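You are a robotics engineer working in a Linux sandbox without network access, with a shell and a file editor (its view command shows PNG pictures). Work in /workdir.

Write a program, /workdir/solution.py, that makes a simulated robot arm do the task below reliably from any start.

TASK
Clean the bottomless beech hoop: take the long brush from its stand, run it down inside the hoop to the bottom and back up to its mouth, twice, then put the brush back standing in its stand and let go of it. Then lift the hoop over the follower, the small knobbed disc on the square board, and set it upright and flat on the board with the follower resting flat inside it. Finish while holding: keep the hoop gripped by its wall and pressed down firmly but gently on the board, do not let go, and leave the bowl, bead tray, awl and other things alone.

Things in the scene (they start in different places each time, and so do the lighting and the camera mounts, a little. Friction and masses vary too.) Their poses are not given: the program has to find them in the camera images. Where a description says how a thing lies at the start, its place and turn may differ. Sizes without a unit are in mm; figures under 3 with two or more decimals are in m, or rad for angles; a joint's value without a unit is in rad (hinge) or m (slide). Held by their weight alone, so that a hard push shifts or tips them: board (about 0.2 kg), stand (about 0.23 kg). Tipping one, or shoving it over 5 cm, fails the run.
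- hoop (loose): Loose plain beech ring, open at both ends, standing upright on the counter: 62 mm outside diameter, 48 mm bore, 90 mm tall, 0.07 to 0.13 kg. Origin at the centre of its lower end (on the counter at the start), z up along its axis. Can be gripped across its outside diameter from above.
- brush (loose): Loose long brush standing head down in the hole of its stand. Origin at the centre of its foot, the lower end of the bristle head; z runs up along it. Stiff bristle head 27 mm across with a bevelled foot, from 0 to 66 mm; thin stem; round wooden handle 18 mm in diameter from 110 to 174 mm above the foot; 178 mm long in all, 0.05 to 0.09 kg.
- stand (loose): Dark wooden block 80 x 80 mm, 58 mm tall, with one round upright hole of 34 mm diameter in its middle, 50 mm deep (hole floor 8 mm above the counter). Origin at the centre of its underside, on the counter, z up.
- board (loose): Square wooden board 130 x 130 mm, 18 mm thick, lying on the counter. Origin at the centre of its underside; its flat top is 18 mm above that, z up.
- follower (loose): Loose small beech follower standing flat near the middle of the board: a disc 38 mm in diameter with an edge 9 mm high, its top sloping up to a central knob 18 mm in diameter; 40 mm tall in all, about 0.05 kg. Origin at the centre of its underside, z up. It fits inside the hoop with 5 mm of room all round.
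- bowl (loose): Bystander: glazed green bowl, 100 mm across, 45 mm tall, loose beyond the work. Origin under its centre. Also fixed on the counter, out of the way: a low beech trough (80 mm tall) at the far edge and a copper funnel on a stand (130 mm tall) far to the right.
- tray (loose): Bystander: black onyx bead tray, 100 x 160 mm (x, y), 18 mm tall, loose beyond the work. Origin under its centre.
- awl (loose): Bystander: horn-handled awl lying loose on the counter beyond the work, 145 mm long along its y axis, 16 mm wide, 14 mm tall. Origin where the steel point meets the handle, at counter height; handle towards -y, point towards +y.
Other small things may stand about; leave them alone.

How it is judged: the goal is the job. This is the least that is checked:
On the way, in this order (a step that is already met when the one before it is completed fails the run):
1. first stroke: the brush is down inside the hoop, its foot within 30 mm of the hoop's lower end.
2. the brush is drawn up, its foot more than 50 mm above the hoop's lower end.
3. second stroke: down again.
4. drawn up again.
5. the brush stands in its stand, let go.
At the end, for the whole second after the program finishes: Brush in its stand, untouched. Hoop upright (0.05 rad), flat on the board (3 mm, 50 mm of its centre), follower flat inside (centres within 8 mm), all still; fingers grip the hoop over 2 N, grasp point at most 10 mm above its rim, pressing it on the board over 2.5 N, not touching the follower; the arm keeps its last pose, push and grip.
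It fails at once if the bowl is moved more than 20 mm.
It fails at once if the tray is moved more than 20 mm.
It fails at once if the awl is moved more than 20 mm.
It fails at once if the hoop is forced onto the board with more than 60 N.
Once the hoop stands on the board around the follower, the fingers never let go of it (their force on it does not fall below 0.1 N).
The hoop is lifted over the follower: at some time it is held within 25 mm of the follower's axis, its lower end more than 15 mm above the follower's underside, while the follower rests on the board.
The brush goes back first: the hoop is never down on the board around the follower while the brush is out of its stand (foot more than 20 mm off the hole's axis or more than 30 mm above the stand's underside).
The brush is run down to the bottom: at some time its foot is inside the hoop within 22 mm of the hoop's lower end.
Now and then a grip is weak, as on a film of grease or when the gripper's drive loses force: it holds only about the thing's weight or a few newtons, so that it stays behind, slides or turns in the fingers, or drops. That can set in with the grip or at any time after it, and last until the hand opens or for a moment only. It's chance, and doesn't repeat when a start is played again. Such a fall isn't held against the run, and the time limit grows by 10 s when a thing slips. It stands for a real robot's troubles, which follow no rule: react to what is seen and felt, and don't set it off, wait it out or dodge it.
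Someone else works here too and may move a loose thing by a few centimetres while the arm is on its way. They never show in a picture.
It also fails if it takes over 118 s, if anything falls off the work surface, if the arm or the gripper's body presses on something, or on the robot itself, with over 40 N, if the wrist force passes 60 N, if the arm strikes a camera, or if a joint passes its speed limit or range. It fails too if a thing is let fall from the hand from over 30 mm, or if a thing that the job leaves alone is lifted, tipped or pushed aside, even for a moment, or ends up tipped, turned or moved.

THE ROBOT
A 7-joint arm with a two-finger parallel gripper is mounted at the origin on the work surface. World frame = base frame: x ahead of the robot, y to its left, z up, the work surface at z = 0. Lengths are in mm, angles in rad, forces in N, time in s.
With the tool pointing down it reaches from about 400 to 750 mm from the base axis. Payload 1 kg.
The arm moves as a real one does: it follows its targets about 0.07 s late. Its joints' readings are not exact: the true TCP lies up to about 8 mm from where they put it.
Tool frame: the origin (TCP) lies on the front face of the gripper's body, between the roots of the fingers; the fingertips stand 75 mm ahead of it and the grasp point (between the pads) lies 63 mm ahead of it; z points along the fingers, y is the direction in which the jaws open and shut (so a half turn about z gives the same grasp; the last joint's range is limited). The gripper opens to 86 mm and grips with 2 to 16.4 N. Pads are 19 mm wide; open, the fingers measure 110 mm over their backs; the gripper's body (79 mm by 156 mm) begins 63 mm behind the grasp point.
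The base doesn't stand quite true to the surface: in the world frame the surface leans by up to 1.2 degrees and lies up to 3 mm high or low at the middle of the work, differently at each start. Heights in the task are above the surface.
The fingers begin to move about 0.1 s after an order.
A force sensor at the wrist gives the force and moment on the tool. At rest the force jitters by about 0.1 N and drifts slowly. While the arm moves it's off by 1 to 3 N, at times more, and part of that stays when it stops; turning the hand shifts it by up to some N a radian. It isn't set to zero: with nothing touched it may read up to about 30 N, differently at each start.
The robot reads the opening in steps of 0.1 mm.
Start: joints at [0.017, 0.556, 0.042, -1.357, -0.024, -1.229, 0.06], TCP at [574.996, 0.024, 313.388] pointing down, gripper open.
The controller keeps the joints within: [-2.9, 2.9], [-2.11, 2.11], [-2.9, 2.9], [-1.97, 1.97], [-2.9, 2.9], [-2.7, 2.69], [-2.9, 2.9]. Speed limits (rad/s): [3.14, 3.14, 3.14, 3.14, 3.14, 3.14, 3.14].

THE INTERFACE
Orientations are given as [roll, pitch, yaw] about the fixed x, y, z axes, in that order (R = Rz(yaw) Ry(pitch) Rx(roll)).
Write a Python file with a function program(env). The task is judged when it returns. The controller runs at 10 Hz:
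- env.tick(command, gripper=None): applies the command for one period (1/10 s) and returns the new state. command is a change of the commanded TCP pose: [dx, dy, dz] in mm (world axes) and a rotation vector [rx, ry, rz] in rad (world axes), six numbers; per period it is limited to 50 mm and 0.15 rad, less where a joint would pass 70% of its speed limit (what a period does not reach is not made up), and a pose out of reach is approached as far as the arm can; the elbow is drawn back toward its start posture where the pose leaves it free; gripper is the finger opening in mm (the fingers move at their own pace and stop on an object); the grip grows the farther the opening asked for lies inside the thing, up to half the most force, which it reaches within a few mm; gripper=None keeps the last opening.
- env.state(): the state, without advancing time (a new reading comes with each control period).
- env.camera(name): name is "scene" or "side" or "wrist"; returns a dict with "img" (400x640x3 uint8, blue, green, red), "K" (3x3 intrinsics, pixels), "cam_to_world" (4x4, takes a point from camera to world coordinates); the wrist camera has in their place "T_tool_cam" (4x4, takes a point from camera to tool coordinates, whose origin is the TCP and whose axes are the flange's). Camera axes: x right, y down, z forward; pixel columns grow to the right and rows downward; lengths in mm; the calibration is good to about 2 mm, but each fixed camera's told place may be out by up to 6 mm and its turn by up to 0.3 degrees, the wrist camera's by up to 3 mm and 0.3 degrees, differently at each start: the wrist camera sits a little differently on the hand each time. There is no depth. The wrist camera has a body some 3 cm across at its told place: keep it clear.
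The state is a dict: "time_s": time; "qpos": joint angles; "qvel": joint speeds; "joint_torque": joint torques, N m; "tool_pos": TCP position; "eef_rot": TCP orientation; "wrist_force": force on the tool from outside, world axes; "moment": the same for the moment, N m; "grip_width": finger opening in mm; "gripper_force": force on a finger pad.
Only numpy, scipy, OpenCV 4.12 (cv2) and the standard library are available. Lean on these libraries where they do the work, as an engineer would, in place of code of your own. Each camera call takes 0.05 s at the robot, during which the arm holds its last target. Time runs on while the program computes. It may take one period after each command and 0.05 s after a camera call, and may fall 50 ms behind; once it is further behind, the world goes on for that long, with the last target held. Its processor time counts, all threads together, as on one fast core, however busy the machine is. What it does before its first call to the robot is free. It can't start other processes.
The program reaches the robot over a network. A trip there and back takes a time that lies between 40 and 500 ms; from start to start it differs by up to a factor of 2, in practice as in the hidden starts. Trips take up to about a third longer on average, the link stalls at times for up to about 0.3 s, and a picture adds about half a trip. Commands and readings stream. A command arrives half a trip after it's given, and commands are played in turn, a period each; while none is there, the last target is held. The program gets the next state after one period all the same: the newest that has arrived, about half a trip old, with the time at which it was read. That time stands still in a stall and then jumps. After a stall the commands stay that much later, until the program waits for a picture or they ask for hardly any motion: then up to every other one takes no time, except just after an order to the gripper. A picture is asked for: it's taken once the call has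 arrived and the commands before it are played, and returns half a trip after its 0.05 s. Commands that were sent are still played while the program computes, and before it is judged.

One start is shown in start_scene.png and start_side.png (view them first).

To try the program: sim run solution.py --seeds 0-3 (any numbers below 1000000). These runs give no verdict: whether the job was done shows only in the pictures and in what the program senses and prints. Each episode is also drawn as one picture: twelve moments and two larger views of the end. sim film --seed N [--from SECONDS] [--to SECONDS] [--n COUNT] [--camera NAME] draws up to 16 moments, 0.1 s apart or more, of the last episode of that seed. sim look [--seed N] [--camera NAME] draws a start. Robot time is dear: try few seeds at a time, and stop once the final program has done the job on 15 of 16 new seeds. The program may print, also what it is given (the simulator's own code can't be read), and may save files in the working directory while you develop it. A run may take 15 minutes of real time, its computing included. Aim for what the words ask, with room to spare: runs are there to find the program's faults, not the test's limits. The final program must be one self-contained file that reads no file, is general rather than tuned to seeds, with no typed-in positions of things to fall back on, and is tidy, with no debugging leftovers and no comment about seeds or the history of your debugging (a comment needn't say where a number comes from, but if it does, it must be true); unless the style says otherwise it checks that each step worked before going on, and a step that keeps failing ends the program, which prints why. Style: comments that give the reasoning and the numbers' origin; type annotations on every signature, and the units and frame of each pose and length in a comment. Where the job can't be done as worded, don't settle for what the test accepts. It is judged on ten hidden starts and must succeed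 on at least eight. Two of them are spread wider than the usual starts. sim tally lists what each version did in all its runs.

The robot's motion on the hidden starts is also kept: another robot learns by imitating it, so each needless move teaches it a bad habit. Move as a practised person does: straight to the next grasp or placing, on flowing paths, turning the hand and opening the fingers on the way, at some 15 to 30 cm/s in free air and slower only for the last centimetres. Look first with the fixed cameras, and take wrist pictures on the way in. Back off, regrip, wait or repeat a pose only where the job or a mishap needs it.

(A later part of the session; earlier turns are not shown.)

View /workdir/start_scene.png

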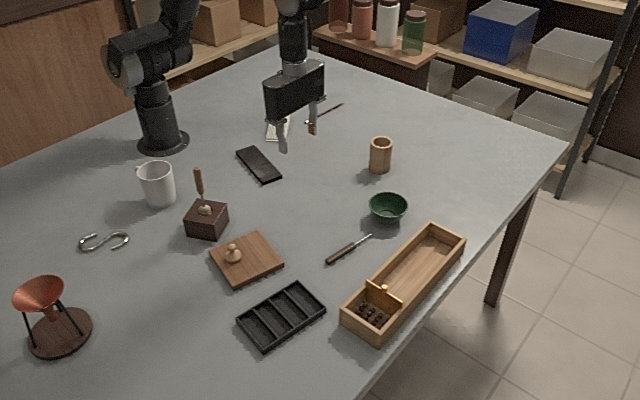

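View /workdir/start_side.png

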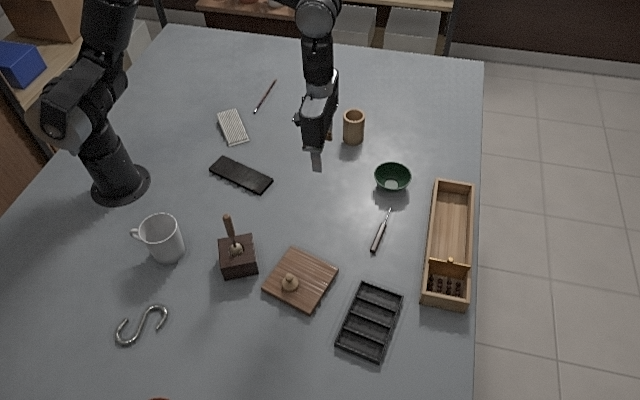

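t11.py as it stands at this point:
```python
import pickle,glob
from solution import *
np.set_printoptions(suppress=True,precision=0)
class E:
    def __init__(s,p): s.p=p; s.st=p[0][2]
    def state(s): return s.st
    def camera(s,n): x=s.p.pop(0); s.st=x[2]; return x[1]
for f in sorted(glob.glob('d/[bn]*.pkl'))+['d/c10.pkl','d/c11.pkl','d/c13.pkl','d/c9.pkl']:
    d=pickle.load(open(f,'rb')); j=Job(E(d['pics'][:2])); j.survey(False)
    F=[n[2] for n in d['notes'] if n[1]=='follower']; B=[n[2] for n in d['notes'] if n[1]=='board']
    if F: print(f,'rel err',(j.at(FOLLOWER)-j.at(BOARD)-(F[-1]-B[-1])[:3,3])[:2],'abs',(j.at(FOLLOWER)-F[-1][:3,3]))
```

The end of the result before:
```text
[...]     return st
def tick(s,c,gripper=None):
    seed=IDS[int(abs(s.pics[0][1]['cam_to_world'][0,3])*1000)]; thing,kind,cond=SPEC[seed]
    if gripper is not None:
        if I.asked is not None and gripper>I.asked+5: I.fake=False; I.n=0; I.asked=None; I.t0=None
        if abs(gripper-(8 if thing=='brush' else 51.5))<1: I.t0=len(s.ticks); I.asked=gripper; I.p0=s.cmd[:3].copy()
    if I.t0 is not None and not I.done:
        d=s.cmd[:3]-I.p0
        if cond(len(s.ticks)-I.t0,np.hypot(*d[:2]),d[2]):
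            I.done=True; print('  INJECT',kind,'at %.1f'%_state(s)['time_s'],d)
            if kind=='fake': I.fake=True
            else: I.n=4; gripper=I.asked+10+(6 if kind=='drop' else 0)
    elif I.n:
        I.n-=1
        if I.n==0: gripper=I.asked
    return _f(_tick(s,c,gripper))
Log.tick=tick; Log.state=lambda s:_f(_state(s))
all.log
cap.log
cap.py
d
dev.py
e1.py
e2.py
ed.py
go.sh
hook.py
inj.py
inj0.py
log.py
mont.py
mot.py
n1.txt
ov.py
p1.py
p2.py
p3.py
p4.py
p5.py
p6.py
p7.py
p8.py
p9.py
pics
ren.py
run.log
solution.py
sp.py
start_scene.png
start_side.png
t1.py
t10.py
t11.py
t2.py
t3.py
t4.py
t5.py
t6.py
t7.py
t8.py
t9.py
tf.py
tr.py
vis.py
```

```bash
cd /workdir && cat -n solution.py | sed -n '262,313p;800,885p;1120,1250p'; python3 t11.py
```

```text
   262	
   263	def outline(thing: Thing, pose: Array, view: View, count: int) -> tuple[Array, Array, Array]:
   264	    """About `count` points on the thing's outline as the view sees it at `pose`.
   265	
   266	    Returns the points (mm, thing's frame), their outward normals in the picture, and their looks.
   267	    """
   268	    hulls = []
   269	    eye_height = np.dot(view.eye - pose[:3, 3], pose[:3, 2])  # In the thing's frame
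   270	    for part in thing.parts:
   271	        if not part.solid and eye_height < thing.height:  # The loops are all on a thing's top.
   272	            continue
   273	        world = apply(pose, part.points)
   274	        pixels = view.project(world).astype(np.float32)
   275	        loop = cv2.convexHull(pixels, returnPoints=False)[:, 0]
   276	        loop = np.r_[loop, loop[0]]
   277	        sides = np.diff(pixels[loop], axis=0)
   278	        lengths = np.linalg.norm(sides, axis=1) + 1e-6
   279	        outward = sides[:, ::-1] * (1, -1) / lengths[:, None]
   280	        hulls.append((part, part.points[loop], pixels[loop[:-1]], outward,
   281	                      np.r_[0, np.cumsum(lengths)], np.linalg.norm(world.mean(0) - view.eye)))
   282	    spacing = sum(hull[4][-1] for hull in hulls) / count
   283	    found = []
   284	    for part, corners, _, outward, arc, distance in hulls:
   285	        along = np.arange(spacing / 2, arc[-1], spacing)
   286	        points = np.stack([np.interp(along, arc, column) for column in corners.T], 1)
   287	        pixels = view.project(apply(pose, points))
   288	        keep = np.ones(len(points), bool)
   289	        for other, _, other_pixels, other_outward, _, other_distance in hulls:
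   290	            if other is part or not other.solid:
   291	                continue
   292	            outside = ((pixels[:, None] - other_pixels) * other_outward).sum(2).max(1)  # Pixels
   293	            if not part.solid:
   294	                keep &= np.abs(outside) > 1.5  # Not the same edge twice
   295	            elif other_distance < distance:
   296	                keep &= outside > 1.5          # Not behind a nearer part
   297	        normals = outward[np.searchsorted(arc, along) - 1]
   298	        found.append((points[keep], normals[keep], np.full(keep.sum(), part.look)))
   299	    points, normals, looks = (np.concatenate(column) for column in zip(*found))
   300	    return points, normals, looks
   301	
   302	
   303	def match(thing: Thing, pose: Array, shifts: Array, view: View, count: int) -> Array:
   304	    """How well the outline lies on edges (0 to 1) for each shift (mm, world axes) of the pose."""
   305	    points, normals, looks = outline(thing, pose, view, count)
   306	    matrix = view.projection[:, :3].T
   307	    base = (apply(pose, points) @ matrix + view.projection[:, 3]).astype(np.float32)
   308	    moved = (shifts @ matrix).astype(np.float32)
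   309	    nx, ny = normals.T
   310	    wanted = np.c_[nx * nx - ny * ny, 2 * nx * ny, -nx, -ny].astype(np.float32)
   311	    total = np.zeros(len(shifts))
   312	    for look in np.unique(looks):
   313	        u, v, depth = (moved[:, k, None] + base[looks == look, k] for k in range(3))
   800	        # A place where the wrist camera has just failed to find it counts for less.
   801	        _, self.poses[BRUSH], self.holder = max(
   802	            options, key=lambda option: option[0] / (1 + self.tried_in_vain.count(option[2])))
   803	
   804	    def brush_is_done(self) -> bool:
   805	        """Whether the hoop has had its two strokes and the brush is back in its stand."""
   806	        return self.strokes >= 2 and self.holder is STAND
   807	
   808	    def look_close(self, measure_load: bool = True) -> View:
   809	        """Take a wrist picture at a stop, and measure how the held thing sits in the hand."""
   810	        arm = self.arm
   811	        view = arm.look("wrist")
   812	        arm.sync()
   813	        arm.zero = np.array(arm.state["wrist_force"])
   814	        if arm.holding is not None:
   815	            self.check_load()
   816	            if measure_load:
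   817	                self.measure_held(arm.holding, view)
   818	            view.hide(arm.holding.solids(arm.tool @ self.held))
   819	            view.forget_hidden()
   820	        return view
   821	
   822	    def measure_held(self, thing: Thing, view: View) -> None:
   823	        """Update `held`. Between flat pads a thing can only slide and turn about the jaws' axis."""
   824	        tool = self.arm.tool
   825	
   826	        def turned_by(angles: Vector) -> list[Array]:
   827	            return [tool @ pose_of(GRASP_POINT, turn((0, angle, 0))) @ pose_of(-GRASP_POINT)
   828	                    @ self.held for angle in angles]
   829	
   830	        axis = (tool @ self.held)[:3, 2]
   831	        sideways = around(6, 1) @ tool[:3, :3].T
   832	        near = (turned_by((-0.02, 0, 0.02)), (-3, 0, 3))
   833	        far = (turned_by(np.arange(-0.9, 0.91, 0.04)), np.arange(-42, 16, 4))
   834	        fits = []
   835	        for poses, slides in (near, far):
   836	            shifts = np.vstack([sideways + axis * slide for slide in slides])
   837	            score, guess = search(thing, poses, shifts, [view])
   838	            fits.append((score, *refine(thing, guess, view, 5, 0.02)))
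   839	            if fits[-1][1] > FITS + 0.15 and not self.arm.weak:
   840	                break
   841	        _, share, pose = max(fits, key=lambda fit: fit[0] + fit[1])
   842	        if share < FITS:  # The grasp as it was planned is then the better guess.
   843	            return
   844	        # The slim brush's slide along its axis shows only to some 4 mm, so less is taken as none.
   845	        slide = np.dot(pose[:3, 3] - apply(tool, self.held[:3, 3]), axis)
   846	        if thing is BRUSH and abs(slide) < 5 and not self.arm.weak:
   847	            _, pose = refine(thing, pose_of(-axis * slide) @ pose, view, 0.1, 0.02)
   848	        self.held = np.linalg.inv(tool) @ pose
   849	        # A slip that was not felt but shows calls for a fresh grip just the same.
   850	        self.arm.weak |= bool(abs(slide) > 12 or np.dot(pose[:3, 2], axis) < np.cos(0.12))
   851	
   852	    def locate(self, thing: Thing, view: View) -> bool:
   853	        """Measure a standing thing in a wrist picture. It may have been moved some centimetres."""
   854	        old = self.at(thing)
   855	        level = swing(Z, self.up)
   856	        poses = [pose_of(old, level @ pose[:3, :3])
   857	                 for pose in yawed(old, 12 if thing.square else 1, np.pi / 2)]
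   858	        _, guess = search(thing, poses, around(66, 3, (-10, 0, 10)), [view], 48)
   859	        _, guess = search(thing, [guess], around(4, 1, (-6, -3, 0, 3, 6)), [view])
   860	        # Only the tall hoop shows its tilt well.
   861	        share, pose = refine(thing, guess, view, 15, 0.005 if thing.square else 0.015)
   862	        if share < FITS:
   863	            return False
   864	        self.poses[thing] = pose
   865	        if thing is HOOP and pose[2, 2] > np.cos(0.05):
   866	            self.axes += pose[:3, 2]
   867	        if thing is not HOOP or not self.on_board(pose[:3, 3]):
   868	            self.levels[thing] = pose[:3, 3]
   869	        return True
   870	
   871	    def on_board(self, place: Array) -> bool:
   872	        """Whether a world point (mm) lies over the board."""
   873	        return bool(np.abs(apply(np.linalg.inv(self.poses[BOARD]), place)[:2]).max() < 65)
   874	
   875	    def locate_again(self, thing: Thing) -> None:
   876	        """With the hand full, find a thing that is not where it was, by the fixed cameras."""
   877	        print(f"{self.arm.state['time_s']:.1f} s: looking for the {thing.name} again")
   878	        views = [self.arm.look(camera) for camera in FIXED_CAMERAS]
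   879	        poses = yawed(self.at(thing) * (1, 1, 0), 6 if thing.square else 1, np.pi / 2)
   880	        score, pose = find(thing, poses, around(120, 5), views)
   881	        if score > FOUND:
   882	            self.poses[thing] = pose_of(self.on_counter(pose[:3, 3]), pose[:3, :3])
   883	        if thing is BOARD:
   884	            self.spot_follower(views)
   885	
  1120	            route = [(point, TRAVEL) for point in way] + route
  1121	        return [(here * (1, 1, 0) + Z * end[2], TRAVEL)] + route
  1122	
  1123	    def resting_place(self) -> Array:
  1124	        """The clear spot (mm, world) nearest the hand between the hoop's place and the board."""
  1125	        start = self.at(HOOP)
  1126	        line = [self.on_counter(place) for place in np.linspace(start, self.at(BOARD), 30)[2:]]
  1127	        clear = [place for place in line if apart(place, self.at(BOARD)) > 150
  1128	                 and apart(place, self.at(STAND)) > 150]
  1129	        return min([start] + clear, key=lambda place: apart(place, self.lower_end()))
  1130	
  1131	    def seat_hoop(self) -> None:
  1132	        """Carry the hoop over the follower, lower it, and press it on the board."""
  1133	        arm, unseen = self.arm, False
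  1134	        for tries_left in range(TRIES + 1, -1, -1):
  1135	            # A weak grip could hardly press, and may not be renewed once the hoop is down.
  1136	            if not self.carry(self.way_to_follower(far_side=unseen), blend=55,
  1137	                              stop=lambda: tries_left > 1 and arm.weak):
  1138	                rest = self.resting_place()
  1139	                self.poses[HOOP] = pose_of(rest)
  1140	                self.regrip(rest)
  1141	                continue
  1142	            view = self.look_close()
  1143	            if tries_left > 1 and arm.weak:
  1144	                continue
  1145	            unseen = not (self.locate(BOARD, view) and self.locate_follower(view))
  1146	            if unseen:
  1147	                self.locate_again(BOARD)
  1148	                continue
  1149	            seat = self.at(FOLLOWER)
  1150	            # Centred before it reaches the knob, and slow for the last 2 cm round the disc.
  1151	            route = [(seat + Z * (FOLLOWER.height + 14), NEAR), (seat + Z * 18, NEAR),
  1152	                     (seat + Z * 3, CAREFUL)]
  1153	            self.carry(route, upright=True, blend=22, stop=arm.upset)
  1154	            # Should the hoop slide up in the fingers, the gripper's body meets its rim after 39 mm.
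  1155	            pressed = arm.lean(PRESS, depth=55, ticks=4)
  1156	            self.check_load()
  1157	            if pressed and self.seated(seat):
  1158	                return
  1159	            print(f"{arm.state['time_s']:.1f} s: the hoop is not down round the follower")
  1160	        raise GiveUp("the hoop could not be set round the follower")
  1161	
  1162	    def locate_follower(self, view: View) -> bool:
  1163	        """Measure the follower on the board, whose top gives its height."""
  1164	        top = pose_of(self.at(BOARD, BOARD.height), swing(Z, self.up))
  1165	        shifts = around(51, 1.5) @ self.poses[BOARD][:3, :3].T
  1166	        score, guess = search(FOLLOWER, [top], shifts, [view])
  1167	        share, pose = refine(FOLLOWER, guess, view, 0.3, 0.005)
  1168	        if share < FITS - 0.1 or score < FOUND - 0.1:  # Wood on wood, often in the hand's shadow
  1169	            return False
  1170	        self.poses[FOLLOWER] = pose
  1171	        return True
  1172	
  1173	    def seated(self, seat: Array) -> bool:
  1174	        """Whether the pressed hoop stands on the board at `seat` (mm, world), and not 9 mm or more
  1175	        above it on the follower, and is still pressed."""
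  1176	        arm = self.arm
  1177	        self.measure_held(HOOP, arm.look("wrist"))
  1178	        hoop = arm.tool @ self.held
  1179	        return bool(hoop[2, 3] < seat[2] + 6.5 and apart(hoop[:3, 3], seat) < 8
  1180	                    and arm.lean(PRESS, depth=55))
  1181	
  1182	    # ---- A thing that has fallen over ----------------------------------------------------------
  1183	    def obstacles(self, but: Thing) -> Array:
  1184	        """Points (mm, world) on the job's things, leaving out one of them."""
  1185	        clouds = []
  1186	        for thing, pose in self.poses.items():
  1187	            if thing is not but:
  1188	                clouds += thing.solids(pose)
  1189	                if thing.square:  # Its corners alone lie too far apart.
  1190	                    side = np.linspace(-1, 1, 7) * thing.parts[0].points[:, 0].max()
  1191	                    clouds.append(apply(pose, lattice(side, side, (thing.height,))))
  1192	        return np.vstack(clouds)
  1193	
  1194	    def has_room(self, tool: Array, opening: float, obstacles: Array) -> bool:
  1195	        """Whether the hand, at this pose and opening (mm), is clear of the counter and obstacles."""
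  1196	        points = apply(np.linalg.inv(tool), obstacles)
  1197	        fingers = np.array([(-10, -opening / 2 - 8, 0), (10, opening / 2 + 8, 75)])
  1198	        boxes = [fingers] + [box + [[-10], [10]] for box in BULK]  # The fixed cameras' error
  1199	        lowest = min(apply(tool, lattice(*box.T))[:, 2].min() for box in BULK)
  1200	        return (lowest > self.on_counter(tool[:3, 3])[2] + 30  # Over the low bystanders too
  1201	                and not any(np.all((points > low) & (points < high), axis=1).any()
  1202	                            for low, high in boxes))
  1203	
  1204	    def plan_standing_up(self, thing: Thing, opening: float,
  1205	                         height: float) -> tuple[Array, Array, Array]:
  1206	        """Choose how to grip a lying thing and where to stand it, turning the hand with the grasp
  1207	        point at `height` (mm, world).
  1208	
  1209	        The jaws go across the thing and the fingers slant towards its lower end, as far as there
  1210	        is room, so that the quarter turn is shared out before and after the grip. Returns the
  1211	        tool's rotation for gripping, the place (mm, world), and its rotation for setting down.
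  1212	        """
  1213	        def tool_at(point: Array, rotation: Array) -> Array:
  1214	            return pose_of(point - rotation @ GRASP_POINT, rotation)
  1215	
  1216	        def aloft(point: Array, rotation: Array) -> Array:
  1217	            return tool_at(point * (1, 1, 0) + Z * height, rotation)
  1218	
  1219	        def workable(point: Array, rotation: Array, width: float) -> bool:
  1220	            tools = [tool_at(point - rotation[:, 2] * back, rotation) for back in (0, 40, 80)]
  1221	            return all(within_reach(tool) and self.has_room(tool, width, obstacles)
  1222	                       for tool in tools)
  1223	
  1224	        obstacles = self.obstacles(but=thing)
  1225	        spot = self.at(thing, thing.grip_height)
  1226	        spot[2] = max(spot[2], self.on_counter(spot)[2] + 17)  # Fingertips on the counter
  1227	        flat = self.poses[thing][:3, 2] * (1, 1, 0)
  1228	        flat /= np.linalg.norm(flat)
  1229	        # Only the ground between the job's own things is known to be free of bystanders.
  1230	        places = [self.on_counter(place) for a, b in combinations(self.sites, 2)
  1231	                  for place in np.linspace(a, b, 9)]
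  1232	        places = [place for place in places
  1233	                  if np.linalg.norm(obstacles[:, :2] - place[:2], axis=1).min() > 65]
  1234	        endings = sorted(product(places, np.arange(-np.pi, np.pi, np.pi / 6)),
  1235	                         key=lambda ending: apart(ending[0], spot) + 150 * abs(ending[1]))
  1236	        for side, slant in product((1, -1), (0.7, 0.5, 0.3, 0.1)):  # Side 1: the camera on top
  1237	            fingers = -Z * np.cos(slant) - flat * np.sin(slant)
  1238	            jaws = side * np.cross(Z, flat)
  1239	            gripping = np.c_[np.cross(jaws, fingers), jaws, fingers]
  1240	            if not (workable(spot, gripping, opening)
  1241	                    and can_turn(aloft(self.arm.target[:3, 3], DOWN), aloft(spot, gripping))):
  1242	                continue
  1243	            for place, yaw in endings:
  1244	                setting = turn(Z * yaw) @ swing(flat, Z) @ gripping
  1245	                if (workable(place + Z * thing.grip_height, setting, OPEN)
  1246	                        and can_turn(aloft(spot, gripping), aloft(place, setting))
  1247	                        and can_turn(aloft(place, setting), aloft(place, DOWN))):
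  1248	                    return gripping, place, setting
  1249	        raise GiveUp(f"the {thing.name} lies where the hand cannot stand it up")
  1250	
d/b0.pkl rel err [-2.  6.] abs [-4.  4.  6.]
d/b1.pkl rel err [-2.  9.] abs [ 6. -7.  8.]
d/b2.pkl rel err [-3.  4.] abs [ 4.  1. 15.]
d/b3.pkl rel err [-6. 11.] abs [ 2. -1.  6.]
d/b4.pkl rel err [-6.  2.] abs [-17.  -1.   4.]
d/b5.pkl rel err [-3.  9.] abs [-2.  2. 10.]
d/b6.pkl rel err [-4.  9.] abs [-1.  9.  2.]
d/b7.pkl rel err [-5. 10.] abs [-7. 12.  2.]
d/b8.pkl rel err [-5.  5.] abs [-2. -7.  4.]
d/n100.pkl rel err [ 49. -22.] abs [ 54. -28.   6.]
d/n101.pkl rel err [-3.  4.] abs [ 0. -3.  7.]
d/n103.pkl rel err [-1.  6.] abs [-2. -5.  8.]
d/n104.pkl rel err [-3.  3.] abs [-1. -6.  8.]
d/n105.pkl rel err [-5. 11.] abs [-5. 10.  4.]
d/n106.pkl rel err [-2.  9.] abs [5. 0. 9.]
d/n107.pkl rel err [-4.  6.] abs [-1. -5.  7.]
d/c10.pkl rel err [-5.  9.] abs [ 2. 16.  5.]
d/c11.pkl rel err [-2.  3.] abs [-2. -4.  7.]
d/c13.pkl rel err [-3.  8.] abs [-2.  5.  5.]
d/c9.pkl rel err [-3.  6.] abs [-6.  8.  2.]
```

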